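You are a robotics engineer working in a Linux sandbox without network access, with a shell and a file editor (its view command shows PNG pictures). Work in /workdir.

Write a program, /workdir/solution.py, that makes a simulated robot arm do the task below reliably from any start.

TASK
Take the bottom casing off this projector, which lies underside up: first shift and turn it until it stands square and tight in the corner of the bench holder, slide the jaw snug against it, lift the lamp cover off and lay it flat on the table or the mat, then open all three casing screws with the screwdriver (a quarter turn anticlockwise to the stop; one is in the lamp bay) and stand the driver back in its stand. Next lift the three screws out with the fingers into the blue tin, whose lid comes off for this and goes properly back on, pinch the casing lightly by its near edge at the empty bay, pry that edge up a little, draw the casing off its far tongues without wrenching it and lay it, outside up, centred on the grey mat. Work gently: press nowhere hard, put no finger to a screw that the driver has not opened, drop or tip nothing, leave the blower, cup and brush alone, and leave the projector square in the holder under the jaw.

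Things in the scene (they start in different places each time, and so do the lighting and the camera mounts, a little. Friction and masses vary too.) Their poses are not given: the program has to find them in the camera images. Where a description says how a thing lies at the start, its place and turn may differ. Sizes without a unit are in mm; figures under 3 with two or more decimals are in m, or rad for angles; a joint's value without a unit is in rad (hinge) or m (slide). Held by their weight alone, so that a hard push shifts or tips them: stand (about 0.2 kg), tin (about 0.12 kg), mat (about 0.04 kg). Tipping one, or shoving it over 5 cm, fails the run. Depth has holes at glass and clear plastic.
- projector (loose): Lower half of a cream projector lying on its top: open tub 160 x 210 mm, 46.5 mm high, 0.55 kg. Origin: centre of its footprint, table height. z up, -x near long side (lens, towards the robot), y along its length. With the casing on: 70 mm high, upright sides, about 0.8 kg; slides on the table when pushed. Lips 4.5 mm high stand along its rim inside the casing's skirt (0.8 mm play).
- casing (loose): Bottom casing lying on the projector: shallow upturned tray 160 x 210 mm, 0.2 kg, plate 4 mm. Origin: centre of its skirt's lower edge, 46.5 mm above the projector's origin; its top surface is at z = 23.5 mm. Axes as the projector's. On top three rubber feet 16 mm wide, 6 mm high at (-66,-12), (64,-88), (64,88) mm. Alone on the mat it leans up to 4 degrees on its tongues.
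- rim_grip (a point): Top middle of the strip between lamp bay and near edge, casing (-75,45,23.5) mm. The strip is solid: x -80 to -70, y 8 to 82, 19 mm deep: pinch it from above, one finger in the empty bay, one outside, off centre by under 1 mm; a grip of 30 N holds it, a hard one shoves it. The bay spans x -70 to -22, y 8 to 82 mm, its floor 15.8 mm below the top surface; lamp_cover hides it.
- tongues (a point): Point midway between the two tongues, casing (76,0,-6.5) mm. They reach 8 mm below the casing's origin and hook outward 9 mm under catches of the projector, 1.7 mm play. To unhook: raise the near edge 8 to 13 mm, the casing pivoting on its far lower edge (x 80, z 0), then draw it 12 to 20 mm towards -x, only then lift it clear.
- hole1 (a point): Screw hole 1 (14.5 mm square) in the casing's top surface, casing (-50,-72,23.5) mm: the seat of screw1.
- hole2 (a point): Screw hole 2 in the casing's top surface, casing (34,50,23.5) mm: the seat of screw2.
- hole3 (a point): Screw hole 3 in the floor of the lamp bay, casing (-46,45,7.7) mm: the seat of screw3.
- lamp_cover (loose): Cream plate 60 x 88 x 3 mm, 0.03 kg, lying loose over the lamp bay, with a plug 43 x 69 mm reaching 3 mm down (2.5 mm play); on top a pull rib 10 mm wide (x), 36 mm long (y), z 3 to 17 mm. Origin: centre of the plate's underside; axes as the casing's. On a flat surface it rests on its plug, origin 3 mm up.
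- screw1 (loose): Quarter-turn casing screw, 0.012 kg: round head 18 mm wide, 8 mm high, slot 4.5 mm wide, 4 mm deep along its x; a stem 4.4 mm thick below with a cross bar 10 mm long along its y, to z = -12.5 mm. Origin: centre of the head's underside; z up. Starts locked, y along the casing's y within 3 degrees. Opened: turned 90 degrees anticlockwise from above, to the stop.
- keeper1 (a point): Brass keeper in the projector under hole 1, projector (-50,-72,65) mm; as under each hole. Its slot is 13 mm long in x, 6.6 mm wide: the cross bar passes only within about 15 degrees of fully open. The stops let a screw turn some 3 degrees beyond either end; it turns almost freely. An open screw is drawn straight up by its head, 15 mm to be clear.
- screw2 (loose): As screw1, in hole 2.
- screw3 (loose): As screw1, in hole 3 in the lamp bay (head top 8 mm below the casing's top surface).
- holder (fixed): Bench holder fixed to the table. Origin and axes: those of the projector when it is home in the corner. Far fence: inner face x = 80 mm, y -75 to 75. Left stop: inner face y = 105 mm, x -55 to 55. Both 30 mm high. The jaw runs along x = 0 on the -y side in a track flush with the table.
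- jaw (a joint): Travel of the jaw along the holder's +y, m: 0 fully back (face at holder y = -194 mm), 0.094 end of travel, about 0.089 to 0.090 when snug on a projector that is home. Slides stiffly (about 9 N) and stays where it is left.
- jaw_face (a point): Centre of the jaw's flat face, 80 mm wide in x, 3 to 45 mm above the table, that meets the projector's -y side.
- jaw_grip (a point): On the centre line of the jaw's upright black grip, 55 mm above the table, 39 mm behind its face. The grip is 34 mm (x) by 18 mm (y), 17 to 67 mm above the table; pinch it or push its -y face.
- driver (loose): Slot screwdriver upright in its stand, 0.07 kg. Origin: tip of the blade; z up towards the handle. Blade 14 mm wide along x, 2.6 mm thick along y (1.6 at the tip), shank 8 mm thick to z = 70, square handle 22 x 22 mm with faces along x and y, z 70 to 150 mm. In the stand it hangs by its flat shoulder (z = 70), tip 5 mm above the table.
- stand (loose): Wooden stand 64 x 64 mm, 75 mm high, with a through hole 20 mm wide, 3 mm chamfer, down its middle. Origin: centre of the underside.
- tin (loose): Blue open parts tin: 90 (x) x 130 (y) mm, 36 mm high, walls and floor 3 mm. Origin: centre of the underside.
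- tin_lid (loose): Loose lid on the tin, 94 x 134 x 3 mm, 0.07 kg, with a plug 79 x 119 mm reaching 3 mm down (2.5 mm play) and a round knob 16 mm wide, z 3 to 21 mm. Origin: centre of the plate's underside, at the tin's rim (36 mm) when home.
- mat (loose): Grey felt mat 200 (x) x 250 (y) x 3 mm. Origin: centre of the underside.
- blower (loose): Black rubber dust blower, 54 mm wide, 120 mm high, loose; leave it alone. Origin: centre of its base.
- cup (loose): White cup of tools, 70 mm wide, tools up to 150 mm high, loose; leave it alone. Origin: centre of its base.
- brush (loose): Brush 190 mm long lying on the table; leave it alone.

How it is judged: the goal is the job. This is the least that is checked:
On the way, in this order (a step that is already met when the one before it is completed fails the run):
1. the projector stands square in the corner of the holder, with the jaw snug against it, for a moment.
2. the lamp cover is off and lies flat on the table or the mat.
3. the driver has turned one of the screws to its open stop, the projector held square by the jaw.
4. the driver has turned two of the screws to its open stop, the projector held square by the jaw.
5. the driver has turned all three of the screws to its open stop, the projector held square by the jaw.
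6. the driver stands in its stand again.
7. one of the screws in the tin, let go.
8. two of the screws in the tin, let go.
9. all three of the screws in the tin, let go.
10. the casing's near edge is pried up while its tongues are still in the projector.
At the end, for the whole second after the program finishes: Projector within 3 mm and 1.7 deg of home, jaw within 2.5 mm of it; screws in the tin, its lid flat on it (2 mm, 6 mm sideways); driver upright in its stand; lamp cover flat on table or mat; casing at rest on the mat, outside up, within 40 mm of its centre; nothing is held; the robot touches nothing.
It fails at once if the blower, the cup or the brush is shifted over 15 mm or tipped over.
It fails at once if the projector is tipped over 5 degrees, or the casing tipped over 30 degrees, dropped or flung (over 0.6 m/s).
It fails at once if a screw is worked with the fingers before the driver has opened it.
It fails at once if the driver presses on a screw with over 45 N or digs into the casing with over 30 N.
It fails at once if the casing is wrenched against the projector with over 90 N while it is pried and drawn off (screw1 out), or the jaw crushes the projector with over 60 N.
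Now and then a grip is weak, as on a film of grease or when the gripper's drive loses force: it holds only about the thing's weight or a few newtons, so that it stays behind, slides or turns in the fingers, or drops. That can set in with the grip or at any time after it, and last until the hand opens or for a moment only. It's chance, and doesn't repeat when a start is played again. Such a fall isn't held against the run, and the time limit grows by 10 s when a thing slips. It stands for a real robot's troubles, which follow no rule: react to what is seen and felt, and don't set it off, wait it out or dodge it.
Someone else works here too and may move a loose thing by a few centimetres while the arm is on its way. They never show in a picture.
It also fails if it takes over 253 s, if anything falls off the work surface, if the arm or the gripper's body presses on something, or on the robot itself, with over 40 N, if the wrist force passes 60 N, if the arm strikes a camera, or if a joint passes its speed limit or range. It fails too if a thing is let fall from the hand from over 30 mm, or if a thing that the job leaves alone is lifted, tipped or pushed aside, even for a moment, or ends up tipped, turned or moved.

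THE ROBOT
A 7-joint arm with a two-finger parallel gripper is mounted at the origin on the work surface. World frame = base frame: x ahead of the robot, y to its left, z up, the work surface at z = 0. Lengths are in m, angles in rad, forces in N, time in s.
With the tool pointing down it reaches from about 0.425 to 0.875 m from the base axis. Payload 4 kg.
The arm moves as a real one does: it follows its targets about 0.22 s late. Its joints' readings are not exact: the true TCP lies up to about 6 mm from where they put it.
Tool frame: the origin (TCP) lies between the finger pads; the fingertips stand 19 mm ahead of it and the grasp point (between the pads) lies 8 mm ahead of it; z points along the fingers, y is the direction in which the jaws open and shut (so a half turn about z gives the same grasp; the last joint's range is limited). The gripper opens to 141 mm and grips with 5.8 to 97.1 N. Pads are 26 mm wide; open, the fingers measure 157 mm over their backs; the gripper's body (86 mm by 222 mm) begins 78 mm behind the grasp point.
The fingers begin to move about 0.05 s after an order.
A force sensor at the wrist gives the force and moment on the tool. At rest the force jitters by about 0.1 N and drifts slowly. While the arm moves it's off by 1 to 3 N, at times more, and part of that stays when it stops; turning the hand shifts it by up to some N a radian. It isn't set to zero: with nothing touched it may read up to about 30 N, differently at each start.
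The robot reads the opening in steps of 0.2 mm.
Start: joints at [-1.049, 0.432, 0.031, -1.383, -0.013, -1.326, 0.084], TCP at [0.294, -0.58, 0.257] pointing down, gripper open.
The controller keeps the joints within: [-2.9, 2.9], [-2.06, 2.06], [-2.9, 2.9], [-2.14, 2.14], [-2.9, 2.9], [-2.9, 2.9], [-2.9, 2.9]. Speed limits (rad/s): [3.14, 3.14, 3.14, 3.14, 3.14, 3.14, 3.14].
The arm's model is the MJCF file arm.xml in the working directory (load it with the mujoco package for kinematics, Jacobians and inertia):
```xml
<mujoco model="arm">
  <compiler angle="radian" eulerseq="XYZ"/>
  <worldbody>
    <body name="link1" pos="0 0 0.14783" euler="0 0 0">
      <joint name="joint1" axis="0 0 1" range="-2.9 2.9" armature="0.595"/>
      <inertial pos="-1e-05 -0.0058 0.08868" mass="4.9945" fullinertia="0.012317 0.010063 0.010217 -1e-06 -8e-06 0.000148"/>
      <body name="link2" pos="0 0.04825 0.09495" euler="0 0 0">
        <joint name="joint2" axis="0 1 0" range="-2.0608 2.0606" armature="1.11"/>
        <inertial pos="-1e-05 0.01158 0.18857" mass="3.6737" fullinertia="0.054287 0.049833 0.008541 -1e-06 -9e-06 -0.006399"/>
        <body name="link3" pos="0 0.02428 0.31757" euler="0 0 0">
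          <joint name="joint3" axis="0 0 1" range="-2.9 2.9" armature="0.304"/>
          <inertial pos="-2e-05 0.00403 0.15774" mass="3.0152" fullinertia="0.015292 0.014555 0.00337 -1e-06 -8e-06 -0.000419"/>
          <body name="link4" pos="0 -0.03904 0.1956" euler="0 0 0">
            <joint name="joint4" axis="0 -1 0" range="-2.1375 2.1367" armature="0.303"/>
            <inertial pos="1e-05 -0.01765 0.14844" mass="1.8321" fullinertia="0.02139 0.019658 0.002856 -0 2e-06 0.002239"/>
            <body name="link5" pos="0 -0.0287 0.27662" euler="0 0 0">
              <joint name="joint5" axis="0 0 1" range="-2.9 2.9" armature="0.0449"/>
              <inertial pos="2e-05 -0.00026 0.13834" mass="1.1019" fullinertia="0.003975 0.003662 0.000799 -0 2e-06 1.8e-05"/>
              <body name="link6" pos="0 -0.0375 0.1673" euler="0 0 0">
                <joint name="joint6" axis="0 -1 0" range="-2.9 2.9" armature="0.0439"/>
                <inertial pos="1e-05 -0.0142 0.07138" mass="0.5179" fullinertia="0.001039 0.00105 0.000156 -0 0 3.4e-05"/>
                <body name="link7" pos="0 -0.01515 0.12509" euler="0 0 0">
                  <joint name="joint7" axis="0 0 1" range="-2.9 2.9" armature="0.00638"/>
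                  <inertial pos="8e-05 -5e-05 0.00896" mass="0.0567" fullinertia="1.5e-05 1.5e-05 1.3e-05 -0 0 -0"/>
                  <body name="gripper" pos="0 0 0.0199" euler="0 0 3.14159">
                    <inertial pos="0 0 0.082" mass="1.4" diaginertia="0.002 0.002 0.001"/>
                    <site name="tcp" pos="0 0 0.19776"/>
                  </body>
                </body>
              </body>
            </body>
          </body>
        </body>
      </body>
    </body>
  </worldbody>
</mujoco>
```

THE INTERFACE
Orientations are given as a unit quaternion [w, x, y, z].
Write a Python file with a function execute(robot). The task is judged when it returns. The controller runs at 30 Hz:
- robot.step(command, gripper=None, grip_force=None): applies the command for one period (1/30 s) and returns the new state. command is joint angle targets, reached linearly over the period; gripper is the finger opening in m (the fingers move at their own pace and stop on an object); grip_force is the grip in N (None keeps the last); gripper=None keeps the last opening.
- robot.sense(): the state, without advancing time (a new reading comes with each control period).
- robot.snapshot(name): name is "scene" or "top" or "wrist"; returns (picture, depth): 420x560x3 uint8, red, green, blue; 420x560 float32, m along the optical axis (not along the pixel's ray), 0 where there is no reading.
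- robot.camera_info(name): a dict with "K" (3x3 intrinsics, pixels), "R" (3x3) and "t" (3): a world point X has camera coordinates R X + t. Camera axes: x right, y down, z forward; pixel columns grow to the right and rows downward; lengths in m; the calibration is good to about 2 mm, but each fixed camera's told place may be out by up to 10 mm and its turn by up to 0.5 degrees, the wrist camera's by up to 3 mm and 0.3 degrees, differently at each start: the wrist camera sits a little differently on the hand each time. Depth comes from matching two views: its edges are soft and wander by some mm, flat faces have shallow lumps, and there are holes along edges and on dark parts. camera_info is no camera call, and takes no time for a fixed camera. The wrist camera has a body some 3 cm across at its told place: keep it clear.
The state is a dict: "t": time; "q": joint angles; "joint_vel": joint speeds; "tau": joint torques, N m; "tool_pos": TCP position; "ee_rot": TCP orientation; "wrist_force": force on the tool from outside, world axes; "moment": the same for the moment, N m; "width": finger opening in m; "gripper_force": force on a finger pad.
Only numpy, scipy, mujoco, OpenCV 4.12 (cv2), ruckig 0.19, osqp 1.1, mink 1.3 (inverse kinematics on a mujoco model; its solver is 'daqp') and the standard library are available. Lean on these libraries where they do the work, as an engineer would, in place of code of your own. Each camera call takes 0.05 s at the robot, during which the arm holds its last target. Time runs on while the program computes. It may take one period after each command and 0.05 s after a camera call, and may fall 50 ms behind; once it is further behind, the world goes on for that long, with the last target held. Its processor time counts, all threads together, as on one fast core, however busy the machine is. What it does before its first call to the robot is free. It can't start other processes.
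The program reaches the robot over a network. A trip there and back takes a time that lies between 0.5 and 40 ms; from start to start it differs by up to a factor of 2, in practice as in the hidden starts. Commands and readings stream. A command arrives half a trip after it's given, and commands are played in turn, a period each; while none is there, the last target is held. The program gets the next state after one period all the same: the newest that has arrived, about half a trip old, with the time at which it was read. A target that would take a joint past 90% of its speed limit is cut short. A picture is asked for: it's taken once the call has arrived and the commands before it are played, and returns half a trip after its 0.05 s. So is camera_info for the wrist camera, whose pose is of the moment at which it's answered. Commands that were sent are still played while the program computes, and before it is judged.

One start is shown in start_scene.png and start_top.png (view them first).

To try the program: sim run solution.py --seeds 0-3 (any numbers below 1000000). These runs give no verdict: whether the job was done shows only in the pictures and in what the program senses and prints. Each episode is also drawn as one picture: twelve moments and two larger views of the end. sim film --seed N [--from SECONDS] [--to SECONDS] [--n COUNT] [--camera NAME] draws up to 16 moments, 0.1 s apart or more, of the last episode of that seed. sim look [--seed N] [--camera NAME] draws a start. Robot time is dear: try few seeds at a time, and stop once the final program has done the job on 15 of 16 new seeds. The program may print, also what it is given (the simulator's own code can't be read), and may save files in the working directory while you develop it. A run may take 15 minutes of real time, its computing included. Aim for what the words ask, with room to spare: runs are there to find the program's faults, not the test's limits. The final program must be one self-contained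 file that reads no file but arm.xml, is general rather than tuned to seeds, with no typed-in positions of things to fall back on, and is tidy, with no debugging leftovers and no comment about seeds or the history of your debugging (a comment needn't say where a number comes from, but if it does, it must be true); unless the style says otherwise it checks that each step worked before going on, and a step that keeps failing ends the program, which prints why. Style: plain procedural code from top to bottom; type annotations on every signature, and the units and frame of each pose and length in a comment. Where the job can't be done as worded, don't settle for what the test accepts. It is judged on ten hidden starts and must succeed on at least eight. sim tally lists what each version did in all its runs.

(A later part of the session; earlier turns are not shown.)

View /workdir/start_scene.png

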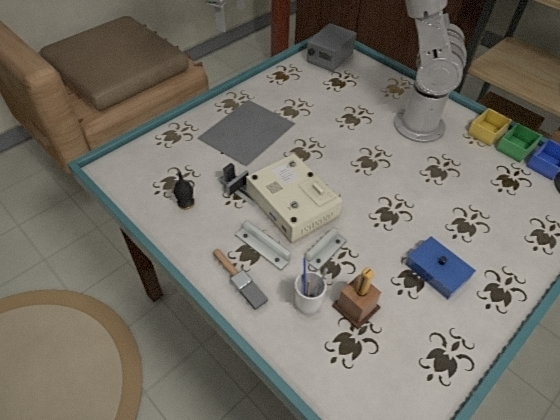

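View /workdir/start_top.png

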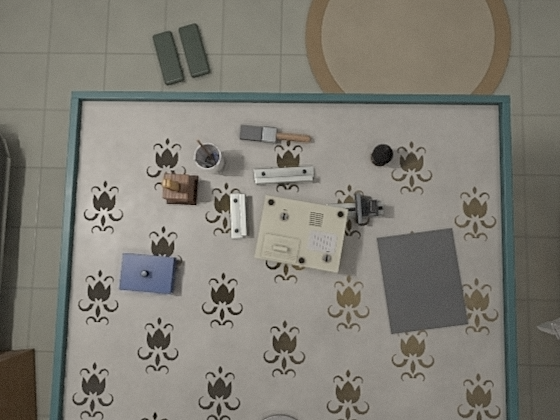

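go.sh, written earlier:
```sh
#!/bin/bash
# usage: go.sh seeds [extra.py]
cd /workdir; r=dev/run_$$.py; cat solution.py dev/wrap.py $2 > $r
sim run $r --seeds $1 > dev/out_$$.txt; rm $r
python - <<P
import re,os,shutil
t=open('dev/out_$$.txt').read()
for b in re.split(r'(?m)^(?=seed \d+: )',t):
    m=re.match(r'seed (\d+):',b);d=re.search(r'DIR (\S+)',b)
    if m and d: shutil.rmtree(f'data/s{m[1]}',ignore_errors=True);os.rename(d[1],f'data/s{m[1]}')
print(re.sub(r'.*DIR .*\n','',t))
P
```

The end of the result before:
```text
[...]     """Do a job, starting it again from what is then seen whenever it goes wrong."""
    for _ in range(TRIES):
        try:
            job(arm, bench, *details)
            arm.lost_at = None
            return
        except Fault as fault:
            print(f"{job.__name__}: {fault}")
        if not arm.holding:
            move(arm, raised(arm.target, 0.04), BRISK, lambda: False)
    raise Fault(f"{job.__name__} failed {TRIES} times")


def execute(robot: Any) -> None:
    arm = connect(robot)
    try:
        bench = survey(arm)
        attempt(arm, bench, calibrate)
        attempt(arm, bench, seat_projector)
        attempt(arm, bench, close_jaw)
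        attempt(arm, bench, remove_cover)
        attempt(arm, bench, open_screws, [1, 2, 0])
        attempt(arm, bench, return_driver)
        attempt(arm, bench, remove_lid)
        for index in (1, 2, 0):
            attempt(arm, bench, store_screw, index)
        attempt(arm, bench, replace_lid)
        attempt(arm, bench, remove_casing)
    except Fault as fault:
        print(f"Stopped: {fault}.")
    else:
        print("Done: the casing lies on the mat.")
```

```bash
cd /workdir && wc -l solution.py && sed -n 1,520p solution.py
```

```bash
cd /workdir && sed -n 520,1020p solution.py
```

```bash
cd /workdir && sed -n 1020,1600p solution.py
```

```bash
cd /workdir && cat dev/go.sh dev/wrap.py dev/ed.py dev/ld.py dev/i1.py dev/i2.py dev/i3.py; sim tally
```

```text
1509 solution.py
"""Take the bottom casing off a projector.

Lengths are in m, angles in rad, forces in N, times in s.

A pose is an array [x, y, z, yaw, tilt_x, tilt_y] in the world (robot base) frame: a turn by yaw
about z, then a tilt by the rotation vector (tilt_x, tilt_y, 0). Things have the frames of the
task's description. The hand frame has its origin midway between the fingertips, z towards the
wrist, x towards the wrist camera and y along the jaws' travel.
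"""
from collections import deque
from collections.abc import Callable
from contextlib import suppress
from dataclasses import dataclass, field
from typing import Any

import cv2
import mink
import mujoco
import numpy as np
import ruckig
from scipy.optimize import least_squares
from scipy.spatial import KDTree
from scipy.spatial.transform import Rotation

Array = np.ndarray

# The robot.
PERIOD = 1 / 30  # s
TIP_TO_TCP = 0.019  # m along the hand's z
TIP_TO_WRIST = 0.362  # m along the hand's z, to the axis of joint 6
SHOULDER_HEIGHT = 0.243  # m, world z of the axis of joint 2
LEAST_SPAN = 0.480  # m from shoulder to wrist with the elbow nearly folded
HAND_TO_TOOL = Rotation.from_euler("x", np.pi)
PAD_HALF_WIDTH = 0.013  # m along the hand's x
FULL_OPENING = 0.140  # m
BODY = (-0.043, 0.043, -0.111, 0.111, 0.089)  # m, hand frame: x range, y range, lowest z
FAST, CARRY, BRISK, SLOW, CREEP = 0.45, 0.25, 0.12, 0.04, 0.010  # m/s
BUMP = 20.0  # N, a change of wrist force that halts a free move
QUARTER = np.pi / 2
TRIES = 5
STICTION = np.array([0.0, 0.003, 0.0, 0.003, 0.0, 0.0011, 0.0])  # rad of lead that overcomes a joint's friction
SERVO_MEMORY = 0.22  # s in which a joint's servo takes that friction over

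# The casing; m, casing frame unless noted.
CASING_Z = 0.0465  # world z of the casing's origin on the projector
CASING_TOP = 0.0235
FEET = np.array([[-0.066, -0.012], [0.064, -0.088], [0.064, 0.088]])
FOOT_RISE = 0.0043  # middle of a foot's black part above the top surface
SEATS = np.array([[-0.050, -0.072, 0.0235], [0.034, 0.050, 0.0235], [-0.046, 0.045, 0.0077]])
COVER_TOP = (-0.046, 0.045, 0.0265)
RIM_GRIP = (-0.075, 0.045, 0.0235)
RIM_DEPTH = 0.0135  # of the fingertips below the top when they pinch the rim
FAR_EDGE = (0.080, 0.0, 0.0)
DRAW = 0.014  # towards -x, off the tongues
PRY_ANGLE = 0.068  # rad about the far edge, which raises the near edge 11 mm
SCREW_AREA = 2.3e-4  # m^2 that a lying screw covers
HEAD_HEIGHT, SLOT_DEPTH = 0.008, 0.004  # m, of a screw

# The driver; m above its tip.
DRIVER_TOP, DRIVER_GRIP, DRIVER_SHOULDER = 0.150, 0.082, 0.070

# Boxes round things that stand on the table: m, own frame, x, y and height.
PROJECTOR_BOX = (0.160, 0.210, 0.088)
TIN_BOX = (0.094, 0.134, 0.057)
STAND_BOX = (0.080, 0.080, 0.075)
HANDLE_BOX = (0.044, 0.044, 0.155)
TIN_PLACES = ((0.015, -0.028), (0.015, 0.028), (-0.015, 0.0))  # m, tin frame: where the screws go
LID_CARGO = (-0.07, 0.07, -0.08, 0.08, -0.009)  # m, hand frame: x range, y range, lowest z


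class Fault(Exception):
    """A step did not have the effect that it should."""


@dataclass
class Arm:
    """The robot, its inverse kinematics and its wrist camera's calibration."""

    robot: Any
    joints: mink.Configuration
    tasks: list[mink.Task]
    limits: list[mink.Limit]
    state: dict[str, Any]
    target: Array  # commanded hand pose
    lens: Array  # wrist camera's intrinsics, pixels
    eye: Array  # wrist camera's place, m, hand frame
    gaze: Array  # rotation matrix from camera axes to hand axes
    holding: bool = False
    lost_at: Array | None = None  # hand pose at which the last held thing left the fingers
    heading: Array = field(default_factory=lambda: np.zeros(7))  # -1 to 1, the way each joint last turned
    taken_up: Array = field(default_factory=lambda: np.zeros(7))  # the part of it that the servo has learnt
    loads: deque = field(default_factory=lambda: deque(maxlen=4))  # latest wrist forces and moments


@dataclass
class View:
    """One picture, with its depth turned into points. All in m, world frame."""

    rgb: Array
    points: Array  # per pixel, NaN where there is no reading
    height: Array  # per pixel above the table, NaN without a reading and on the hand
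    lens: Array
    eye: Array
    gaze: Array  # rotation matrix from camera axes to world axes
    hand: Array  # pose of the hand


@dataclass
class Bench:
    """What is known of the scene."""

    table: Array  # points of bare table, m, world x and y
    poses: dict[str, Array] = field(default_factory=dict)  # last seen pose of each thing
    solids: dict[str, Array] = field(default_factory=dict)  # top points of obstacles, m, world
    top_error: Array = field(default_factory=lambda: np.zeros(6))  # pose seen from the top less the true one
    stored: list[int] = field(default_factory=list)  # screws that lie in the tin


# ------------------------------------------------------------------------------------ geometry

def pose_of(x: float, y: float, z: float, yaw: float = 0.0) -> Array:
    """An upright pose."""
    return np.array([x, y, z, yaw, 0.0, 0.0])


def upright(pose: Array) -> Array:
    return pose_of(*pose[:4])


def rotation(pose: Array) -> Rotation:
    return Rotation.from_rotvec([pose[4], pose[5], 0.0]) * Rotation.from_rotvec([0.0, 0.0, pose[3]])


def nearest_turn(angle: float, wanted: float, symmetry: float = 2 * np.pi) -> float:
    """The angle, give or take multiples of symmetry, that is closest to the wanted one."""
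    return angle - symmetry * round((angle - wanted) / symmetry)


def tilt_of(axis: Array) -> Array:
    """The tilt (tilt_x, tilt_y) that takes the world's z to the given world direction."""
    lean = np.hypot(axis[0], axis[1])
    return np.array([-axis[1], axis[0]]) * np.arctan2(lean, axis[2]) / max(lean, 1e-12)


def to_pose(place: Array, turn: Rotation, yaw_near: float) -> Array:
    """The pose with this world place and rotation whose yaw is closest to yaw_near."""
    tilt = tilt_of(turn.as_matrix()[:, 2])
    yaw = (Rotation.from_rotvec([*tilt, 0.0]).inv() * turn).as_rotvec()[2]
    return np.array([*place, nearest_turn(yaw, yaw_near), *tilt])


def at(frame: Array, x: float = 0.0, y: float = 0.0, z: float = 0.0, turn: float = 0.0) -> Array:
    """The pose at (x, y, z) of a frame, turned about the frame's z."""
    return frame + np.array([*rotation(frame).apply([x, y, z]), turn, 0.0, 0.0])


def raised(pose: Array, rise: float) -> Array:
    """The pose moved along the world's z."""
    return pose + pose_of(0.0, 0.0, rise)


def local(frame: Array, points: Array) -> Array:
    """World points in a frame's own coordinates."""
    return (points - frame[:3]) @ rotation(frame).as_matrix()


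def apart(one: Array, other: Array) -> float:
    """Horizontal distance between two poses or world points."""
    return float(np.linalg.norm(one[:2] - other[:2]))


def swung(pose: Array, pivot: Array, angle: float) -> Array:
    """The pose swung about the y axis of the pivot frame."""
    swing = Rotation.from_rotvec(rotation(pivot).apply([0.0, angle, 0.0]))
    return to_pose(pivot[:3] + swing.apply(pose[:3] - pivot[:3]), swing * rotation(pose), pose[3])


def hand_for(thing: Array, grip: Array) -> Array:
    """The hand pose that brings a thing to a pose; grip is the thing's pose in the hand frame."""
    turn = rotation(thing) * rotation(grip).inv()
    return to_pose(thing[:3] - turn.apply(grip[:3]), turn, thing[3] - grip[3])


def between(start: Array, goal: Array, share: float) -> Array:
    """The pose a share of the way along a straight line, kept off the ring too near the base."""
    pose = start + share * (goal - start)
    least = min(np.linalg.norm(start[:2]), np.linalg.norm(goal[:2]), 0.47)
    pose[:2] *= max(1.0, least / np.linalg.norm(pose[:2]))
    return pose


def require(condition: bool, complaint: str) -> None:
    if not condition:
        raise Fault(complaint)


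# -------------------------------------------------------------------------------------- motion

def hand_pose(state: dict[str, Any], yaw_near: float) -> Array:
    turn = Rotation.from_quat(state["ee_rot"], scalar_first=True) * HAND_TO_TOOL
    return to_pose(state["tool_pos"] - turn.apply([0.0, 0.0, TIP_TO_TCP]), turn, yaw_near)


def measured(arm: Arm) -> Array:
    """Where the joints' readings put the hand."""
    return hand_pose(arm.state, arm.target[3])


def connect(robot: Any) -> Arm:
    model = mujoco.MjModel.from_xml_path("arm.xml")
    joints = mink.Configuration(model)
    follow = mink.FrameTask("tcp", "site", position_cost=1.0, orientation_cost=0.5)
    elbow_up = mink.PostureTask(model, cost=np.array([0, 0, 0.05, 0, 0, 0, 0]))
    limits = [mink.ConfigurationLimit(model, min_distance_from_limits=0.015)]
    camera, state = robot.camera_info("wrist"), robot.sense()
    joints.update(state["q"])
    elbow_up.set_target(state["q"])
    hand = hand_pose(state, 0.0)
    eye = local(hand, -camera["R"].T @ camera["t"])
    gaze = rotation(hand).as_matrix().T @ camera["R"].T
    return Arm(robot, joints, [follow, elbow_up], limits, state, hand, np.array(camera["K"]), eye, gaze)


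def step(arm: Arm, pose: Array, opening: float | None = None, grip: float | None = None) -> None:
    """Command a hand pose for one period.

    A joint that reverses sticks for a while, which bends the hand's path, so it gets a brief lead.
    """
    before = arm.joints.q.copy()
    turn = rotation(pose)
    tcp = pose[:3] + turn.apply([0.0, 0.0, TIP_TO_TCP])
    tool = mink.SO3.from_matrix((turn * HAND_TO_TOOL).as_matrix())
    arm.tasks[0].set_target(mink.SE3.from_rotation_and_translation(tool, tcp))
    for _ in range(2):
        change = mink.solve_ik(arm.joints, arm.tasks, 1.0, "daqp", 1e-9, limits=arm.limits)
        arm.joints.integrate_inplace(change, 1.0)
    arm.target = pose.copy()
    arm.heading = np.clip(arm.heading + (arm.joints.q - before) / 0.0005, -1.0, 1.0)
    lead = STICTION * (arm.heading - arm.taken_up)
    arm.taken_up += (arm.heading - arm.taken_up) * PERIOD / SERVO_MEMORY
    arm.state = arm.robot.step(arm.joints.q + lead, opening, grip)
    arm.loads.append(np.r_[arm.state["wrist_force"], arm.state["moment"]])
    if arm.holding and arm.state["width"] < 0.002:
        arm.holding, arm.lost_at = False, measured(arm)


def pause(arm: Arm, seconds: float) -> None:
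    for _ in range(round(seconds / PERIOD)):
        step(arm, arm.target)


def load(arm: Arm) -> Array:
    """Wrist force (N) and moment (N m) in world axes, smoothed and not set to zero."""
    return np.mean(arm.loads, axis=0)


def arrived(arm: Arm, tolerance: float) -> bool:
    lag = measured(arm) - arm.target
    return max(np.linalg.norm(lag[:3]), 0.1 * np.linalg.norm(lag[3:])) < tolerance


def settle(arm: Arm, tolerance: float = 0.0005) -> None:
    """Wait for the arm to catch up with its target and for its base joint to stop swinging."""
    for _ in range(40):
        step(arm, arm.target)
        if arrived(arm, tolerance) and abs(arm.state["joint_vel"][0]) < 16 * tolerance:
            return


def move(arm: Arm, goal: Array, speed: float, halt: Callable[[], bool]) -> bool:
    """Move the hand to the goal; True if halted, in which case it stays where it has got to."""
    start, way = arm.target, goal - arm.target
    distance = np.linalg.norm(way[:3])
    length = max(distance, 0.2 * abs(way[3]) + 0.4 * distance, 0.6 * np.linalg.norm(way[4:]), 1e-6)
    request, profile = ruckig.InputParameter(1), ruckig.Trajectory(1)
    request.current_position, request.target_position = [0.0], [length]
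    request.max_velocity, request.max_acceleration, request.max_jerk = [speed], [1.4], [16.0]
    ruckig.Ruckig(1).calculate(request, profile)
    for time in np.arange(PERIOD, profile.duration + PERIOD, PERIOD):
        step(arm, between(start, goal, profile.at_time(min(time, profile.duration))[0][0] / length))
        if halt():
            step(arm, np.where(np.arange(6) < 4, measured(arm), arm.target))
            return True
    return False


def go(arm: Arm, goal: Array, speed: float = FAST, limit: float = BUMP) -> None:
    """Move the hand along a way on which it should meet nothing and lose nothing."""
    require(arm.lost_at is None, "it slipped out of the fingers")
    before = arm.state["wrist_force"]
    bumped = move(arm, goal, min(speed, CARRY) if arm.holding else speed,
                  lambda: np.linalg.norm(arm.state["wrist_force"] - before) > limit)
    require(not bumped, "the hand met something on its way")
    require(arm.lost_at is None, "it slipped out of the fingers")


def press(arm: Arm, force: float, *legs: tuple[Array, float]) -> bool:
    """Move through legs (hand pose, speed) until the hand is resisted with the force; True if it was."""
    rest, way = load(arm), (legs[-1][0] - arm.target)[:3]

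    def resisted() -> bool:
        return (rest[:3] - arm.state["wrist_force"]) @ way > force * np.linalg.norm(way)

    if any(move(arm, goal, speed, resisted) for goal, speed in legs):
        return True
    for _ in range(12):
        if move(arm, *legs[-1], resisted):
            return True
        if arrived(arm, 0.001):
            break
    return False


def set_fingers(arm: Arm, opening: float, wait: bool = False) -> None:
    arm.holding = False
    step(arm, arm.target, opening)
    for _ in range(40 * wait):
        if abs(arm.state["width"] - opening) < 0.003:
            return
        step(arm, arm.target)


def pinch(arm: Arm, widths: tuple[float, float], grip: float) -> None:
    """Close the fingers on a thing within the range of widths, giving way to where it stands."""
    settle(arm)
    rest, opening = load(arm), arm.state["width"]
    step(arm, arm.target, 0.0, grip)
    readings = deque([np.inf] * 4, maxlen=4)
    for count in range(45):
        step(arm, arm.target)
        readings.append(arm.state["width"])
        if count > 7 and max(readings) - min(readings) < 0.0003:
            break
    if not widths[0] < arm.state["width"] < widths[1]:
        set_fingers(arm, opening, wait=True)
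        raise Fault("the fingers missed their hold")
    arm.holding, arm.lost_at = True, None
    for _ in range(20):
        sideways = rotation(arm.target).inv().apply(arm.state["wrist_force"] - rest[:3])[1]
        if abs(sideways) < 1.5:
            break
        step(arm, at(arm.target, y=np.clip(sideways, -8.0, 8.0) * 1.5e-5))


def reach_for(arm: Arm, grasp: Array, opening: float, clear: float) -> None:
    """Bring the open fingers round a thing, along their length from a clear distance before it."""
    set_fingers(arm, opening)
    go(arm, at(grasp, z=clear))
    set_fingers(arm, opening, wait=True)
    settle(arm, 0.004)
    go(arm, grasp, BRISK, 8.0)


def set_down(arm: Arm, pose: Array) -> None:
    """Lower what is held until it rests, which is expected with the hand at the pose."""
    if arm.target[2] > pose[2] + 0.025 or apart(arm.target, pose) > 0.0005:
        go(arm, raised(pose, 0.020))
    settle(arm, 0.002)
    press(arm, 3.0, (raised(pose, 0.002), SLOW), (raised(pose, -0.006), CREEP))


def let_go(arm: Arm, opening: float, rise: float) -> None:
    """Open the fingers and draw them back along their own length."""
    set_fingers(arm, opening, wait=True)
    go(arm, at(arm.target, z=rise))


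# ----------------------------------------------------------------------------------- clearance

def note(bench: Bench, name: str, pose: Array, size: tuple[float, float, float]) -> None:
    """Remember a thing's pose, and count it as an obstacle: a box of that size on the table."""
    xs, ys = (np.linspace(-side / 2, side / 2, int(side / 0.01) + 2) for side in size[:2])
    grid = np.array([(x, y, size[2]) for x in xs for y in ys])
    bench.poses[name] = pose
    bench.solids[name] = Rotation.from_rotvec([0.0, 0.0, pose[3]]).apply(grid) + [*pose[:2], 0.0]


def gaps(points: Array, pose: Array, box: tuple[float, ...]) -> Array:
    """Horizontal distance of world points from a box (x range, y range) in the pose's frame."""
    inside = local(pose_of(*pose[:4]), points)[:, :2]
    beyond = np.maximum(np.array([box[0], box[2]]) - inside, inside - np.array([box[1], box[3]]))
    return np.linalg.norm(np.maximum(beyond, 0.0), axis=1)


def travel(arm: Arm, bench: Bench, goal: Array, cargo: tuple[float, ...] | None = None) -> None:
    """Go to the goal, no higher than it takes to pass over everything.

    cargo is the box round what is held: m, hand frame, x range, y range and lowest z.
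    """
    points = np.vstack(list(bench.solids.values()))
    reach = arm.state["width"] / 2 + 0.012
    fingers = (-PAD_HALF_WIDTH, PAD_HALF_WIDTH, -reach, reach, 0.0)
    points = points[np.linalg.norm(points[:, :2] - (arm.target + goal)[:2] / 2, axis=1)
                    < apart(arm.target, goal) / 2 + 0.25]
    cruise = 0.0
    for share in np.linspace(0.0, 1.0, 12):
        pose = between(arm.target, goal, share)
        for box in filter(None, (BODY, fingers, cargo)):
            under = points[gaps(points, pose, box) < 0.025, 2]
            cruise = max(cruise, under.max(initial=0.0) - box[4] + 0.012)
    if cruise > arm.target[2]:
        go(arm, raised(arm.target, cruise - arm.target[2]))
    go(arm, raised(goal, max(cruise - goal[2], 0.0)))
    if cruise > goal[2]:
        go(arm, goal)


def body_room(bench: Bench, pose: Array) -> float:
    """Horizontal room round the gripper's body with the hand at the pose, up to 0.03 m."""
    points = np.vstack(list(bench.solids.values()))
    return gaps(points[points[:, 2] > pose[2] + BODY[4] - 0.01], pose, BODY).min(initial=0.03)


def roomiest(bench: Bench, pose: Array) -> Array:
    """The hand pose, turned as little as it takes to leave room round the gripper's body."""
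    options = [at(pose, turn=turn) for turn in np.radians([0, 10, -10, 20, -20, 30, -30])]
    return max(options, key=lambda option: body_room(bench, option))


def free_spot(bench: Bench, near: Array, radius: float) -> Array:
    """The hand pose on bare table, closest to a hand pose, where a thing of this radius can lie."""
    spots = bench.table[(abs(np.linalg.norm(bench.table, axis=1) - 0.59) < 0.115) & (bench.table[:, 0] > 0.2)]
    room, _ = KDTree(np.vstack(list(bench.solids.values()))[:, :2]).query(spots)
    for spot in sorted(spots[room > radius + 0.025], key=lambda spot: apart(spot, near)):
        if body_room(bench, pose_of(*spot, 0.0, near[3])) >= 0.03:
            return pose_of(*spot, 0.0, near[3])
    raise Fault("there is no free place on the table")


# -------------------------------------------------------------------------------------- vision

def fit_plane(points: Array) -> Array:
    """(a, b, c) of the plane z = a x + b y + c through most of the points."""
    points = points[:: len(points) // 2000 + 1].astype(float)
    terms = np.c_[points[:, :2], np.ones(len(points))]
    plane = np.array([0.0, 0.0, np.median(points[:, 2])])
    for _ in range(4):
        errors = abs(terms @ plane - points[:, 2])
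        close = errors <= 2.5 * np.median(errors) + 1e-4
        plane = np.linalg.lstsq(terms[close], points[close, 2])[0]
    return plane


def grown(mask: Array, pixels: int) -> Array:
    return cv2.dilate(mask.astype(np.uint8), np.ones((2 * pixels + 1,) * 2, np.uint8)) > 0


def unproject(depth: Array, lens: Array, eye: Array, gaze: Array) -> Array:
    """Per pixel points in the frame that the camera's eye and gaze are given in."""
    depth = cv2.medianBlur(depth, 3)
    depth[depth == 0] = np.nan
    rows, columns = np.indices(depth.shape, np.float32)
    scaled = np.dstack([columns * depth, rows * depth, depth])
    return cv2.transform(scaled, np.c_[gaze @ np.linalg.inv(lens), eye])


def above_table(points: Array, usable: Array, spread: float) -> Array:
    """Height of the points over the table, which is seen within spread of z = 0."""
    table = points[::3, ::3][usable[::3, ::3] & (abs(points[::3, ::3, 2]) < spread)]
    plane = fit_plane(table) if len(table) > 1500 else np.zeros(3)
    height = points[..., 2] - points[..., 0] * plane[0] - points[..., 1] * plane[1] - plane[2]
    return np.where(usable, height, np.nan)


def look(arm: Arm) -> View:
    """A picture from the wrist, once the arm is still."""
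    settle(arm)
    rgb, depth = arm.robot.snapshot("wrist")
    hand = hand_pose(arm.robot.sense(), arm.target[3])
    turn = rotation(hand).as_matrix()
    eye, gaze = hand[:3] + turn @ arm.eye, turn @ arm.gaze
    points = unproject(depth, arm.lens, eye, gaze)
    on_hand = grown(points[..., 2] > hand[2] - 0.003, 4)
    return View(rgb, points, above_table(points, ~on_hand, 0.012), arm.lens, eye, gaze, hand)


def look_down(arm: Arm) -> View:
    """A picture from the top camera, levelled so that the table lies at z = 0."""
    rgb, depth = arm.robot.snapshot("top")
    camera = arm.robot.camera_info("top")
    eye, gaze = -camera["R"].T @ camera["t"], camera["R"].T
    points = unproject(depth, camera["K"], eye, gaze)
    plane = fit_plane(points[abs(points[..., 2]) < 0.025])
    gaze = Rotation.from_rotvec([-plane[1], plane[0], 0.0]).as_matrix() @ gaze
    eye = eye - [0.0, 0.0, plane @ [*eye[:2], 1.0]]
    points = unproject(depth, camera["K"], eye, gaze)
    return View(rgb, points, points[..., 2], camera["K"], eye, gaze, measured(arm))


def on_plane(view: View, pixels: Array, z: float) -> Array:
    """World points at height z seen at the pixels (column, row)."""
    rays = np.c_[pixels, np.ones(len(pixels))] @ (view.gaze @ np.linalg.inv(view.lens)).T
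    return view.eye + rays * (z - view.eye[2]) / rays[:, 2:]


def to_pixels(view: View, points: Array) -> Array:
    """Pixels (column, row) at which world points are seen."""
    seen = (points - view.eye) @ view.gaze @ view.lens.T
    return seen[..., :2] / seen[..., 2:]


def within(view: View, centre: Array, radius: float) -> Array:
    """Mask of the pixels whose points lie within a horizontal distance of a world point."""
    return np.hypot(view.points[..., 0] - centre[0], view.points[..., 1] - centre[1]) < radius


def blobs(mask: Array, thickness: int = 3, least: int = 30) -> list[Array]:
    """Masks of the connected parts, largest first, without what is thinner than so many pixels."""
    brush = cv2.getStructuringElement(cv2.MORPH_ELLIPSE, (thickness, thickness))
    solid = cv2.morphologyEx(mask.astype(np.uint8), cv2.MORPH_OPEN, brush)
    _, labels, stats, _ = cv2.connectedComponentsWithStats(solid)
    order = 1 + np.argsort(-stats[1:, cv2.CC_STAT_AREA])
    return [labels == label for label in order[:25] if stats[label, cv2.CC_STAT_AREA] >= least]


def outline(view: View, blob: Array, z: float) -> Array:
    """World points along the edge of a blob that lies flat at height z."""
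    contours, _ = cv2.findContours(blob.astype(np.uint8), cv2.RETR_EXTERNAL, cv2.CHAIN_APPROX_NONE)
    return on_plane(view, np.vstack(contours)[:, 0], z)
```

```text


def fit_rectangle(edge: Array) -> tuple[Array, Array]:
    """Pose and size (x, y; x the shorter) of the rectangle along which the world points lie."""
    centre, size, degrees = cv2.minAreaRect(edge[:, :2].astype(np.float32))
    edge = edge[:: len(edge) // 300 + 1]

    def misfit(guess: Array) -> Array:
        return (abs(local(pose_of(*guess[:2], 0.0, guess[2]), edge)[:, :2]) - guess[3:] / 2).max(axis=1)

    fit = least_squares(misfit, [*centre, np.radians(degrees), *size], loss="cauchy", f_scale=0.001,
                        x_scale=[1, 1, 20, 1, 1], max_nfev=15).x
    yaw = nearest_turn(fit[2] + QUARTER * (fit[3] > fit[4]), 0.0, np.pi)
    return pose_of(*fit[:2], np.median(edge[:, 2]), yaw), np.sort(fit[3:])


def find_face(view: View, mask: Array, size: tuple[float, float], slack: float, name: str) -> Array:
    """Pose of the level rectangle in the mask that has this size, give or take the slack."""
    for blob in blobs(mask):
        z = np.nanmedian(view.points[blob, 2])
        edge = outline(view, blob, z)
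        if np.all(abs(np.sort(cv2.minAreaRect(edge[:, :2].astype(np.float32))[1]) - size) < slack):
            return fit_rectangle(edge)[0]
    raise Fault(f"the {name} is not to be seen")


def find_bar(view: View, near: Array, length: float, width: float) -> Array:
    """Pose of the black bar (along x) on a brighter face, within 3 mm of a world point on it."""
    pitch = 0.0002
    light = np.log(view.rgb.max(axis=2).astype(np.float32) + 10.0)
    along, across = np.meshgrid(np.linspace(-0.4, 0.4, 17) * length, np.arange(-40, 41) * pitch)
    distance = abs(np.arange(-25, 26) * pitch)
    dark, bright = distance < 0.4 * width, abs(distance - width / 2 - 0.0014) < 0.0009
    template = bright / bright.sum() - dark / dark.sum()
    grid = np.dstack([along, across, 0 * along])

    def contrast(yaw: float) -> Array:
        points = near[:3] + grid @ Rotation.from_rotvec([0.0, 0.0, yaw]).as_matrix().T
        patch = cv2.remap(light, to_pixels(view, points).astype(np.float32), None, cv2.INTER_LINEAR)
        return np.correlate(patch.mean(axis=1), template, "valid")

    def peak(places: Array, values: Array) -> float:
        return np.average(places, weights=np.maximum(values - 0.9 * values.max(), 0.0) + 1e-12)

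    rough = max(np.radians(np.arange(-90, 90, 6)), key=lambda yaw: contrast(yaw).max())
    yaws = rough + np.radians(np.arange(-18, 19, 1.5))
    yaw = peak(yaws, np.array([contrast(yaw).max() for yaw in yaws]))
    scores = contrast(yaw)
    require(scores.max() > 0.25, "no slot or stripe is to be seen")
    return at(pose_of(*near[:3], yaw), y=peak(np.arange(-15, 16) * pitch, scores))


def blue(view: View) -> Array:
    red, green, blue_part = cv2.split(view.rgb.astype(np.float32))
    return (blue_part > 1.2 * red + 5) & (blue_part > 1.12 * green)


def orange(view: View) -> Array:
    red, _, blue_part = cv2.split(view.rgb.astype(np.float32))
    return red > 1.45 * blue_part + 5


def find_feet(view: View) -> Array:
    """World points of the black discs of a foot's size that stand on something raised."""
    light = cv2.GaussianBlur(view.rgb.mean(axis=2, dtype=np.float32), (0, 0), 0.7)
    backdrop = cv2.morphologyEx(light, cv2.MORPH_CLOSE, np.ones((51, 51), np.uint8))
    feet = []
    for blob in blobs((light < 0.6 * backdrop) & grown(view.height > 0.02, 3), 9, 80):
        ring = grown(blob, 9) & ~grown(blob, 4)
        if np.isnan(view.height[ring]).mean() > 0.25:
            continue
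        black, cream = np.percentile(light[blob], 30), np.median(backdrop[blob])
        for disc in blobs(blob & (light < black + 0.2 * (cream - black)), 7, 80)[:1]:
            z = np.nanmedian(view.points[ring, 2]) + FOOT_RISE
            rows, columns = np.nonzero(disc)
            centre = on_plane(view, np.array([[columns.mean(), rows.mean()]]), z)[0]
            radii = np.linalg.norm(outline(view, disc, z) - centre, axis=1)
            if abs(radii.mean() - 0.0072) < 0.001 and radii.std() < 0.0007:
                feet.append(centre)
    return np.array(feet).reshape(-1, 3)


def match_feet(view: View, yaw_near: float) -> tuple[Array, Array]:
    """The feet that are seen, as casing points (x, y) and as world points."""
    seen, best = find_feet(view), (np.zeros((0, 2)), np.zeros((0, 3)))
    for one, other in ((1, 2), (0, 2), (0, 1)):
        span = FEET[other] - FEET[one]
        for first in seen:
            for second in seen:
                yaw = np.angle(complex(*(second - first)[:2]) / complex(*span))
                if (abs(np.linalg.norm(second - first) - np.linalg.norm(span)) < 0.004
                        and abs(nearest_turn(yaw, yaw_near) - yaw_near) < 0.6):
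                    frame = at(pose_of(*first, yaw), *-FEET[one])
                    misses, which = KDTree(local(frame, seen)[:, :2]).query(FEET)
                    if (misses < 0.006).sum() > len(best[0]):
                        best = FEET[misses < 0.006], seen[which[misses < 0.006]]
    require(len(best[0]) >= 2, "the casing's feet are not to be seen")
    return best


def find_casing(view: View, yaw_near: float) -> Array:
    """Pose of the casing, from its feet and the slope of its top."""
    model, seen = match_feet(view, yaw_near)
    top = within(view, seen.mean(axis=0), 0.12) & (abs(view.points[..., 2] - seen[:, 2].mean()) < 0.02)
    plane = fit_plane(view.points[top & np.isfinite(view.height)])
    tilt = tilt_of(np.array([-plane[0], -plane[1], 1.0]))
    flat = Rotation.from_rotvec([*tilt, 0.0]).inv().apply(seen - seen.mean(axis=0))
    yaw = np.angle(np.vdot((model - model.mean(axis=0)) @ [1, 1j], flat[:, :2] @ [1, 1j]))
    middle = np.array([*seen.mean(axis=0), yaw, *tilt])
    return at(middle, *-model.mean(axis=0), -CASING_TOP - FOOT_RISE)


def find_holder(view: View) -> Array:
    """Pose of the holder, from the tops of its fence and stop, bars 14 mm thick."""
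    tops = abs(view.height - 0.030) < 0.003
    fence = find_face(view, tops, (0.014, 0.150), 0.008, "holder's fence")
    stop = find_face(view, tops, (0.014, 0.110), 0.008, "holder's stop")
    holder = at(fence, -0.087, 0.0, -0.030)
    require(apart(at(holder, y=0.112), stop) < 0.005, "the holder's fence and stop do not agree")
    return at(holder, y=local(holder, stop[:3])[1] - 0.112)


def find_mat(view: View) -> Array:
    """Pose of the mat: a large patch that is bluer than the table, or else a little higher."""
    light = cv2.GaussianBlur(view.rgb.astype(np.float32), (0, 0), 1.5) + 1.0
    low = abs(view.height - 0.002) < 0.008
    blueness = light[..., 2] / light[..., 0]
    blueness /= np.median(blueness[low][::7])
    thickness = cv2.blur(np.where(low, view.height, 0.0), (9, 9))
    for cue in (blueness > 1.05, blueness > 1.025, blueness > 1.012, thickness > 0.0015):
        parts = blobs(low & cue, 9, 1500)
        for blob in parts:
            pose, size = fit_rectangle(outline(view, blob, 0.003))
            if np.all(abs(size - (0.200, 0.250)) < 0.012):
                return pose
    raise Fault("the mat is not to be seen")


def bumps(view: View) -> list[tuple[Array, Array]]:
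    """Small things that stand out: a mask of each, and the plane of what lies round its foot."""
    height = np.nan_to_num(view.height, nan=1.0).astype(np.float32)
    rise = cv2.morphologyEx(height, cv2.MORPH_TOPHAT, np.ones((55, 55), np.uint8))
    found = []
    for blob in blobs((rise > 0.005) & (height < 0.5), least=100):
        ring = grown(blob, 10) & ~grown(blob, 4) & np.isfinite(view.height)
        if blob.sum() < 5000 and ring.sum() > 100:
            found.append((blob, fit_plane(view.points[ring])))
    return found


def over(view: View, plane: Array) -> Array:
    """Per pixel height over a plane."""
    return view.points[..., 2] - view.points[..., 0] * plane[0] - view.points[..., 1] * plane[1] - plane[2]


def fit_face(view: View, blob: Array, plane: Array) -> tuple[Array, Array]:
    """Pose and size of the rectangle that a blob covers on a sloping plane."""
    rays = outline(view, blob, view.eye[2] - 1.0) - view.eye
    normal = np.array([-plane[0], -plane[1], 1.0])
    edge = view.eye + rays * ((plane[2] - view.eye @ normal) / (rays @ normal))[:, None]
    frame = np.array([*edge.mean(axis=0), 0.0, *tilt_of(normal)])
    flat, size = fit_rectangle(local(frame, edge))
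    return at(frame, *flat[:4]), size


def find_cover(view: View, near: Array) -> Array:
    """Pose of the middle of the lamp cover's top face, from the rib closest to a world point."""
    found = []
    for blob, plane in bumps(view):
        for top in blobs(blob & (abs(over(view, plane) - 0.014) < 0.002), least=60)[:1]:
            rib, size = fit_face(view, top, plane + [0.0, 0.0, 0.014])
            if np.all(abs(size - (0.010, 0.036)) < 0.004):
                found.append(at(rib, z=-0.014))
    require(len(found) > 0, "the lamp cover is not to be seen")
    return min(found, key=lambda pose: apart(pose, near))


def find_loose_screws(view: View, bench: Bench) -> list[Array]:
    """Hand poses on the ground round things of a fallen screw's size, across the head if there is room."""
    found = []
    for blob, plane in bumps(view):
        rise = over(view, plane)
        points = view.points[blob & (rise > 0.004)]
        if len(points) < 60 or not 0.007 < np.percentile(rise[blob], 90) < 0.024:
            continue
        centre, size, _ = cv2.minAreaRect(points[:, :2].astype(np.float32))
        if min(size) < 0.011 or max(size) > 0.028:
            continue
        head = points[points[:, 2] >= np.percentile(points[:, 2], 70), :2].mean(axis=0) - centre
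        ground = pose_of(*centre, plane @ [*centre, 1.0], np.arctan2(head[1], head[0]))
        others = view.points[within(view, ground, 0.04) & (rise > 0.004) & ~grown(blob, 3) & np.isfinite(view.height)]
        options = [at(ground, turn=turn) for turn in np.radians([0, 90, 20, -20, 70, -70, 45, -45])]
        best = min(options, key=lambda pose: ((gaps(others, pose, (-0.014, 0.014, -0.025, 0.025)) == 0).sum() // 10,
                                              -min(body_room(bench, pose), 0.015)))
        found.append(pose_of(*best[:3], nearest_turn(best[3], 0.0, np.pi)))
    return found


def find_screw(view: View, seat: Array) -> Array:
    """Pose of the top of the screw that sits on a seat (a pose), x along its slot."""
    around = within(view, seat, 0.018) & np.isfinite(view.height)
    require(around.sum() > 300, "a screw's seat is hidden")
    z = np.percentile(view.points[around, 2], 35) + HEAD_HEIGHT
    head = around & (abs(view.points[..., 2] - z) < 0.0025) & ~grown(view.points[..., 2] > z + 0.005, 2)
    require(len(blobs(head)) > 0, "a screw is not on its seat")
    centre, radius = cv2.minEnclosingCircle(outline(view, sum(blobs(head)) > 0, z)[:, :2].astype(np.float32))
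    require(0.0075 < radius < 0.0105, "a screw is not on its seat")
    return find_bar(view, np.array([*centre, z]), 0.018, 0.0045)


def find_driver(view: View) -> Array:
    """Pose of the driver's top; the stripe on it runs along the blade."""
    high = (abs(view.height - 0.155) < 0.008) & grown(orange(view), 6)
    require(high.sum() > 100, "the driver is not in its stand")
    level = abs(view.height - np.percentile(view.height[high], 60)) < 0.0015
    top = find_face(view, high & level, (0.020, 0.020), 0.006, "driver's handle")
    return find_bar(view, top, 0.018, 0.003)


def find_fallen_driver(view: View, stand: Array) -> Array:
    """Pose of the middle of the lying driver's handle: x along it, away from the blade, y level."""
    def frame(along: Array) -> Rotation:
        return Rotation.from_euler("ZY", [np.arctan2(along[1], along[0]), -np.arctan2(along[2], np.hypot(*along[:2]))])

    inside = ~grown(~grown(orange(view), 4), 5)  # with the dark inlay, without the blurred edge
    for blob in blobs(inside & (view.height > 0.008) & ~within(view, stand, 0.048), least=400):
        points = view.points[blob]
        turn = frame(np.linalg.svd(points - points.mean(axis=0), full_matrices=False)[2][0])
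        low, high = np.percentile(turn.inv().apply(points), [1, 99], axis=0)
        if not (0.064 < high[0] - low[0] < 0.090 and 0.015 < high[1] - low[1] < 0.032):
            continue
        middle = turn.apply([*(low + high)[:2] / 2, high[2] - 0.0115])
        x, y, z = np.moveaxis((view.points - middle) @ turn.as_matrix(), 2, 0)
        shank = (abs(abs(x) - 0.068) < 0.018) & (abs(y) < 0.007) & (abs(z - 0.003) < 0.006)
        if shank.sum() > 50:
            shank &= np.sign(x) == np.sign(np.median(x[shank]))
            core = np.median(view.points[shank], axis=0) - turn.apply([0.0, 0.0, 0.0025])
            return to_pose(middle, frame(middle - core), 0.0)
    raise Fault("the fallen driver is not to be seen")


def find_driver_grip(view: View) -> Array:
    """Pose of the held driver in the hand frame, from the face of its handle towards the camera."""
    points = local(view.hand, view.points[150:]).reshape(-1, 3)
    points = points[np.all(abs(points - (0.0, 0.0, 0.01)) < (0.07, 0.007, 0.075), axis=1)][:, [0, 2]]
    require(len(points) > 500, "the driver is not to be seen in the fingers")

    def face(lean: float) -> Array:
        depth = points @ [np.cos(lean), -np.sin(lean)]
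        counts, edges = np.histogram(depth, 200, (-0.1, 0.1))
        return points[abs(depth - edges[1 + np.argmax(counts[:-1] + counts[1:])]) < 0.001]

    lean = max(np.radians(np.arange(-50, 51, 1.5)), key=lambda lean: len(face(lean)))
    for _ in range(2):
        x, z = face(lean).T
        middle = (z > np.percentile(z, 12)) & (z < np.percentile(z, 85))
        lean = np.arctan(np.polyfit(z[middle], x[middle], 1)[0])
    outwards, along = np.array([np.cos(lean), -np.sin(lean)]), np.array([np.sin(lean), np.cos(lean)])
    top = np.percentile(face(lean) @ along, 98) + 0.0028  # the handle's edges are rounded
    tip = outwards * (np.median(face(lean) @ outwards) - 0.011) + along * (top - DRIVER_TOP)
    return np.array([tip[0], 0.0, tip[1], 0.0, 0.0, lean])


def find_casing_sag(view: View) -> Array:
    """How far the held casing's top has sunk at the pinch, at its far edge and at its far end."""
    points = local(view.hand, view.points[::2, ::2]).reshape(-1, 3)
    points = points[np.all(abs(points - (0.0, -0.10, 0.0)) < (0.055, 0.04, 0.045), axis=1)]
    require(len(points) > 500, "the casing is not to be seen in the fingers")
    return RIM_DEPTH - np.array([[0.0, 0.0, 1.0], [0.0, -0.155, 1.0], [-0.150, 0.0, 1.0]]) @ fit_plane(points)


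def find_stand(view: View) -> Array:
    """Pose of the stand's top."""
    return find_face(view, abs(view.height - 0.075) < 0.003, (0.064, 0.064), 0.008, "stand")


def find_lid(view: View, near: Array) -> Array:
    """Pose of the middle of the lid's top face, within 0.2 m of a world point; it may lean on the tin."""
    for blob in blobs(blue(view) & within(view, near, 0.2) & (view.height > 0.003), least=2000):
        points = view.points[blob][:: blob.sum() // 2000 + 1]
        patches = KDTree(points).query_ball_point(points[::50], 0.02)
        planes = [fit_plane(points[patch]) for patch in patches if len(patch) > 10]
        flush = [abs(points[:, :2] @ plane[:2] + plane[2] - points[:, 2]) < 0.001 for plane in planes]
        for on_it in sorted(flush, key=np.sum, reverse=True)[:13:4]:
            plane = fit_plane(points[on_it])
            level = (abs(over(view, plane)) < 0.0015) & (view.height > 0.003) & grown(blob, 25)
            for face in blobs(level, 9, 2000)[:1]:
                lid, size = fit_face(view, face, plane)
                if np.all(abs(size - (0.094, 0.134)) < 0.006):
                    return lid
    raise Fault("the lid is not to be seen")


def find_tin(view: View, near: Array) -> Array:
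    """Pose of the middle of the open tin's rim, of which one side may be hidden."""
    rim = (abs(view.height - 0.033) < 0.005) & blue(view) & within(view, near, 0.14)
    require(len(blobs(rim)) > 0, "the tin is not to be seen")
    walls = view.points[sum(blobs(rim)) > 0]
    walls, half = walls[:: len(walls) // 400 + 1], np.array([0.0435, 0.0635])

    def misfit(guess: Array) -> Array:
        return (abs(local(pose_of(*guess[:2], 0.0, guess[2]), walls)[:, :2]) - half).max(axis=1)

    seen, size = fit_rectangle(walls)
    guesses = [at(at(seen, x * size[0] / 2, y * size[1] / 2), -x * fit[0], -y * fit[1], turn=turn)[[0, 1, 3]]
               for x in (-1, 1) for y in (-1, 1) for turn, fit in ((0.0, half), (QUARTER, half[::-1]))]
    best = least_squares(misfit, min(guesses, key=lambda guess: abs(misfit(guess)).mean()),
                         loss="cauchy", f_scale=0.0015, x_scale=[1, 1, 20], max_nfev=15)
    tin = pose_of(*best.x[:2], np.median(walls[:, 2]), nearest_turn(best.x[2], 0.0, np.pi))
    on_ends = abs(local(tin, walls)[:, :2]) > half - 0.003
    require(np.mean(abs(best.fun) < 0.003) > 0.85 and np.all((on_ends & ~on_ends[:, ::-1]).mean(axis=0) > 0.1),
            "the tin is only partly to be seen")
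    return raised(tin, 0.036 - np.median(view.height[rim]))


def count_screws(view: View, tin: Array) -> int:
    """How many screws lie in the tin, by the area of its floor that they cover."""
    inside = np.all(abs(local(tin, view.points)[..., :2]) < (0.040, 0.060), axis=2)
    covered = inside & ~blue(view) & (abs(view.height - 0.016) < 0.011)
    pixel = ((view.eye[2] - tin[2] + 0.025) / view.lens[0, 0]) ** 2
    return sum(round(blob.sum() * pixel / SCREW_AREA) for blob in blobs(covered))


# --------------------------------------------------------------------------------------- steps

def sight(arm: Arm, bench: Bench, guess: Array, viewpoint: Callable[[Array], Array],
          find: Callable[[View, Array], Array], cargo: tuple[float, ...] | None = None) -> Array:
    """Pose of a thing seen from close by; if it is not where it was, follow it from higher up."""
    rise = 0.0
    for _ in range(5):
        travel(arm, bench, raised(viewpoint(guess), rise), cargo)
        try:
            found = find(look(arm), guess)
        except Fault:
            if rise > 0.0:
                raise
            rise = 0.11
            if not arm.holding:
                set_fingers(arm, FULL_OPENING)
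            continue
        if rise == 0.0 and apart(found, guess) < 0.02:
            return found
        guess, rise = found, 0.0
    raise Fault("it cannot be seen from close by")


def search(arm: Arm, bench: Bench, places: list[Array], find: Callable[[View], Array]) -> Array:
    """Pose of a fallen thing, looked for from high over each of the places in turn."""
    set_fingers(arm, FULL_OPENING)
    for turn in (0.0, QUARTER):
        for place in places:
            travel(arm, bench, pose_of(*place[:2], 0.22, turn))
            with suppress(Fault):
                return find(look(arm))
    raise Fault("what fell is not to be seen")


def note_loose_things(view: View, bench: Bench) -> None:
    """Note the mat, the closed tin and the driver's stand where a top view shows them."""
    with suppress(Fault):
        note(bench, "mat", find_mat(view) - bench.top_error, (0.200, 0.250, 0.003))
    with suppress(Fault):
        lid = find_face(view, blue(view) & (view.height > 0.025), (0.094, 0.134), 0.02, "tin")
        note(bench, "tin", lid - bench.top_error, TIN_BOX)
    for handle in blobs(orange(view) & (abs(view.height - 0.145) < 0.025), least=15)[:1]:
        top = pose_of(*np.median(view.points[handle], axis=0)) - bench.top_error
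        note(bench, "stand", top, STAND_BOX)
        note(bench, "handle", top, HANDLE_BOX)


def survey(arm: Arm) -> Bench:
    """Find everything roughly with the top camera."""
    view = look_down(arm)
    height = np.where(within(view, np.zeros(2), 0.25), np.nan, view.height)
    bench = Bench(view.points[::4, ::4][abs(height[::4, ::4]) < 0.004][:, :2])
    top = find_face(view, abs(height - 0.075) < 0.02, (0.160, 0.210), 0.025, "projector")
    bench.poses["first seen"] = top
    note(bench, "projector", raised(top, -CASING_TOP), PROJECTOR_BOX)
    note_loose_things(view, bench)
    for name in ("mat", "tin", "stand"):
        require(name in bench.poses, f"the {name} is not to be seen")
    rest = view.points[(height > 0.010) & (height < 0.2)][::2]
    known = np.vstack([bench.solids[name] for name in ("projector", "tin", "stand")])
    rest = rest[KDTree(known[:, :2]).query(rest[:, :2])[0] > 0.015]
    rest[rest[:, 2] > 0.085, 2] = 0.150  # thin tips of tall things escape the depth picture
    bench.solids["rest"] = rest
    return bench


def calibrate(arm: Arm, bench: Bench) -> None:
    """Find how the wrist camera really sits on the hand.

    A point that seems to move when the hand turns half round shows the camera's sideways error,
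    at two distances also its squint. The feet's spacing gives the focal length, a touch the height.
    """
    def see_foot(view: View, foot: Array) -> Array:
        feet = [point for point in find_feet(view) if apart(point, foot) < 0.015]
        require(len(feet) == 1, "the projector moved during the calibration")
        return feet[0]

    set_fingers(arm, FULL_OPENING)
    travel(arm, bench, at(bench.poses["projector"], z=0.20, turn=-QUARTER))
    casing = upright(find_casing(look(arm), bench.poses["projector"][3]))
    if apart(casing, bench.poses["first seen"]) < 0.016:  # more than that, and it has been moved
        bench.top_error[:2] = (bench.poses["first seen"] - casing)[:2]
    note(bench, "projector", casing, PROJECTOR_BOX)
    foot = at(casing, *FEET[2], CASING_TOP)
    set_fingers(arm, 0.07)
    views = []
    for rise, turn in ((0.14, -QUARTER), (0.035, -QUARTER), (0.035, QUARTER), (0.14, QUARTER)):
        go(arm, at(foot, z=rise, turn=turn))
        views.append(look(arm))
        if len(views) == 3:
            seen_z = see_foot(views[2], foot)[2] - FOOT_RISE
            go(arm, raised(arm.target, seen_z + 0.006 - arm.target[2]), BRISK)
            settle(arm, 0.001)
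            require(press(arm, 2.5, (raised(arm.target, -0.014), CREEP)), "the fingers did not find the casing's top")
            too_high = seen_z - measured(arm)[2]
    errors = np.array([(local(one.hand, see_foot(one, foot)) + local(other.hand, see_foot(other, foot))) / 2
                       for one, other in ((views[0], views[3]), (views[1], views[2]))])
    require(np.linalg.norm(errors[:, :2], axis=1).max() < 0.008, "the projector moved during the calibration")
    slope = (errors[0] - errors[1]) / (errors[0] - errors[1])[2]
    squint = Rotation.from_rotvec([slope[1], -slope[0], 0.0])
    arm.eye = squint.apply(arm.eye - errors[1]) + [0.0, 0.0, errors[1, 2] - too_high]
    arm.gaze = squint.as_matrix() @ arm.gaze
    set_fingers(arm, FULL_OPENING)
    go(arm, at(casing, z=0.21))
    model, seen = match_feet(look(arm), casing[3])
    zoom = np.linalg.norm(seen[:, :2].std(axis=0)) / np.linalg.norm(model.std(axis=0))
    arm.lens = arm.lens @ np.diag([zoom, zoom, 1.0])
    print("calib", errors * 1e3, too_high, zoom, len(model))


def leaning(pose: Array) -> Array:
    """The hand pose, with the wrist leant outwards if the elbow cannot fold far enough for it."""
    radius = np.linalg.norm(pose[:2])
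    least = np.sqrt(max(LEAST_SPAN**2 - (pose[2] + TIP_TO_WRIST - SHOULDER_HEIGHT) ** 2, 0.0))
    lean = max(least - radius, 0.0) / TIP_TO_WRIST
    return np.array([*pose[:4], -pose[1] / radius * lean, pose[0] / radius * lean])


def shove(arm: Arm, bench: Bench, start: Array, end: Array, force: float) -> bool:
    """Come down at the start and push with the fingers' edges; True if it stopped at the end."""
    travel(arm, bench, leaning(raised(start, 0.10 - start[2])))
    settle(arm, 0.004)
    go(arm, leaning(start), BRISK, 8.0)
    settle(arm, 0.003)
    stopped = press(arm, force, (leaning(at(end, x=-0.002)), 0.055), (leaning(at(end, x=0.030)), 0.016))
    miss = local(end, measured(arm)[:3])[0]
    print("shove", stopped, miss * 1e3)
    go(arm, at(arm.target, x=-0.008), BRISK, 40.0)
    go(arm, leaning(raised(arm.target, 0.10 - arm.target[2])), FAST, 40.0)
    return stopped and abs(miss) < 0.004


def seat_projector(arm: Arm, bench: Bench) -> None:
    """Push the projector against the fence, then along it against the stop, until it is home."""
    set_fingers(arm, FULL_OPENING)
    travel(arm, bench, at(bench.poses["projector"], 0.04, 0.04, 0.23))
    view = look(arm)
    holder, lookout = find_holder(view), arm.target
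    bench.poses["holder"] = holder
    for _ in range(4):
        casing = upright(find_casing(view, holder[3]))
        note(bench, "projector", casing, PROJECTOR_BOX)
        x, y, _ = local(holder, casing[:3])
        skew = casing[3] - holder[3]
        print("seat", x * 1e3, y * 1e3, np.degrees(skew))
        to_fence, to_stop = x < -0.0013 or abs(skew) > 0.012, y < -0.0013
        if not to_fence and not to_stop:
            return
        if to_fence:
            behind = x - 0.080 / np.cos(skew) - 0.080 * abs(np.tan(skew)) - PAD_HALF_WIDTH - 0.008
            shove(arm, bench, at(holder, behind, y, 0.035), at(holder, -0.080 - PAD_HALF_WIDTH, y, 0.035), 12.0)
            note(bench, "projector", at(holder, y=y, z=CASING_Z), PROJECTOR_BOX)
        if to_stop:
            behind = y - 0.105 - 0.06 * abs(skew) - PAD_HALF_WIDTH - 0.008
            set_fingers(arm, 0.104)
            shove(arm, bench, at(holder, -0.001, behind, 0.035, QUARTER),
                  at(holder, 0.0, -0.105 - PAD_HALF_WIDTH, 0.035, QUARTER), 12.0)
        set_fingers(arm, FULL_OPENING)
        go(arm, lookout)
        view = look(arm)
    raise Fault("the projector will not go into the corner")


def close_jaw(arm: Arm, bench: Bench) -> None:
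    """Push the jaw by the back of its grip, 48 mm behind its face, until it meets the projector."""
    holder = bench.poses["holder"]
    back = 0.048 + PAD_HALF_WIDTH
    snug = at(holder, 0.0, -0.105 - back, 0.045, QUARTER)
    set_fingers(arm, 0.004)
    require(shove(arm, bench, at(holder, 0.0, -0.194 - back - 0.008, 0.045, QUARTER), snug, 20.0),
            "the jaw did not come to a stop at the projector")
    bench.poses["cover"] = at(bench.poses["projector"], *COVER_TOP)


def last_known(arm: Arm, bench: Bench, name: str) -> Array:
    """Where to look for a thing: where it left the fingers, if it did, or else where it lay."""
    if arm.lost_at is not None:
        bench.poses[name], arm.lost_at = pose_of(*arm.lost_at[:3], bench.poses[name][3]), None
```

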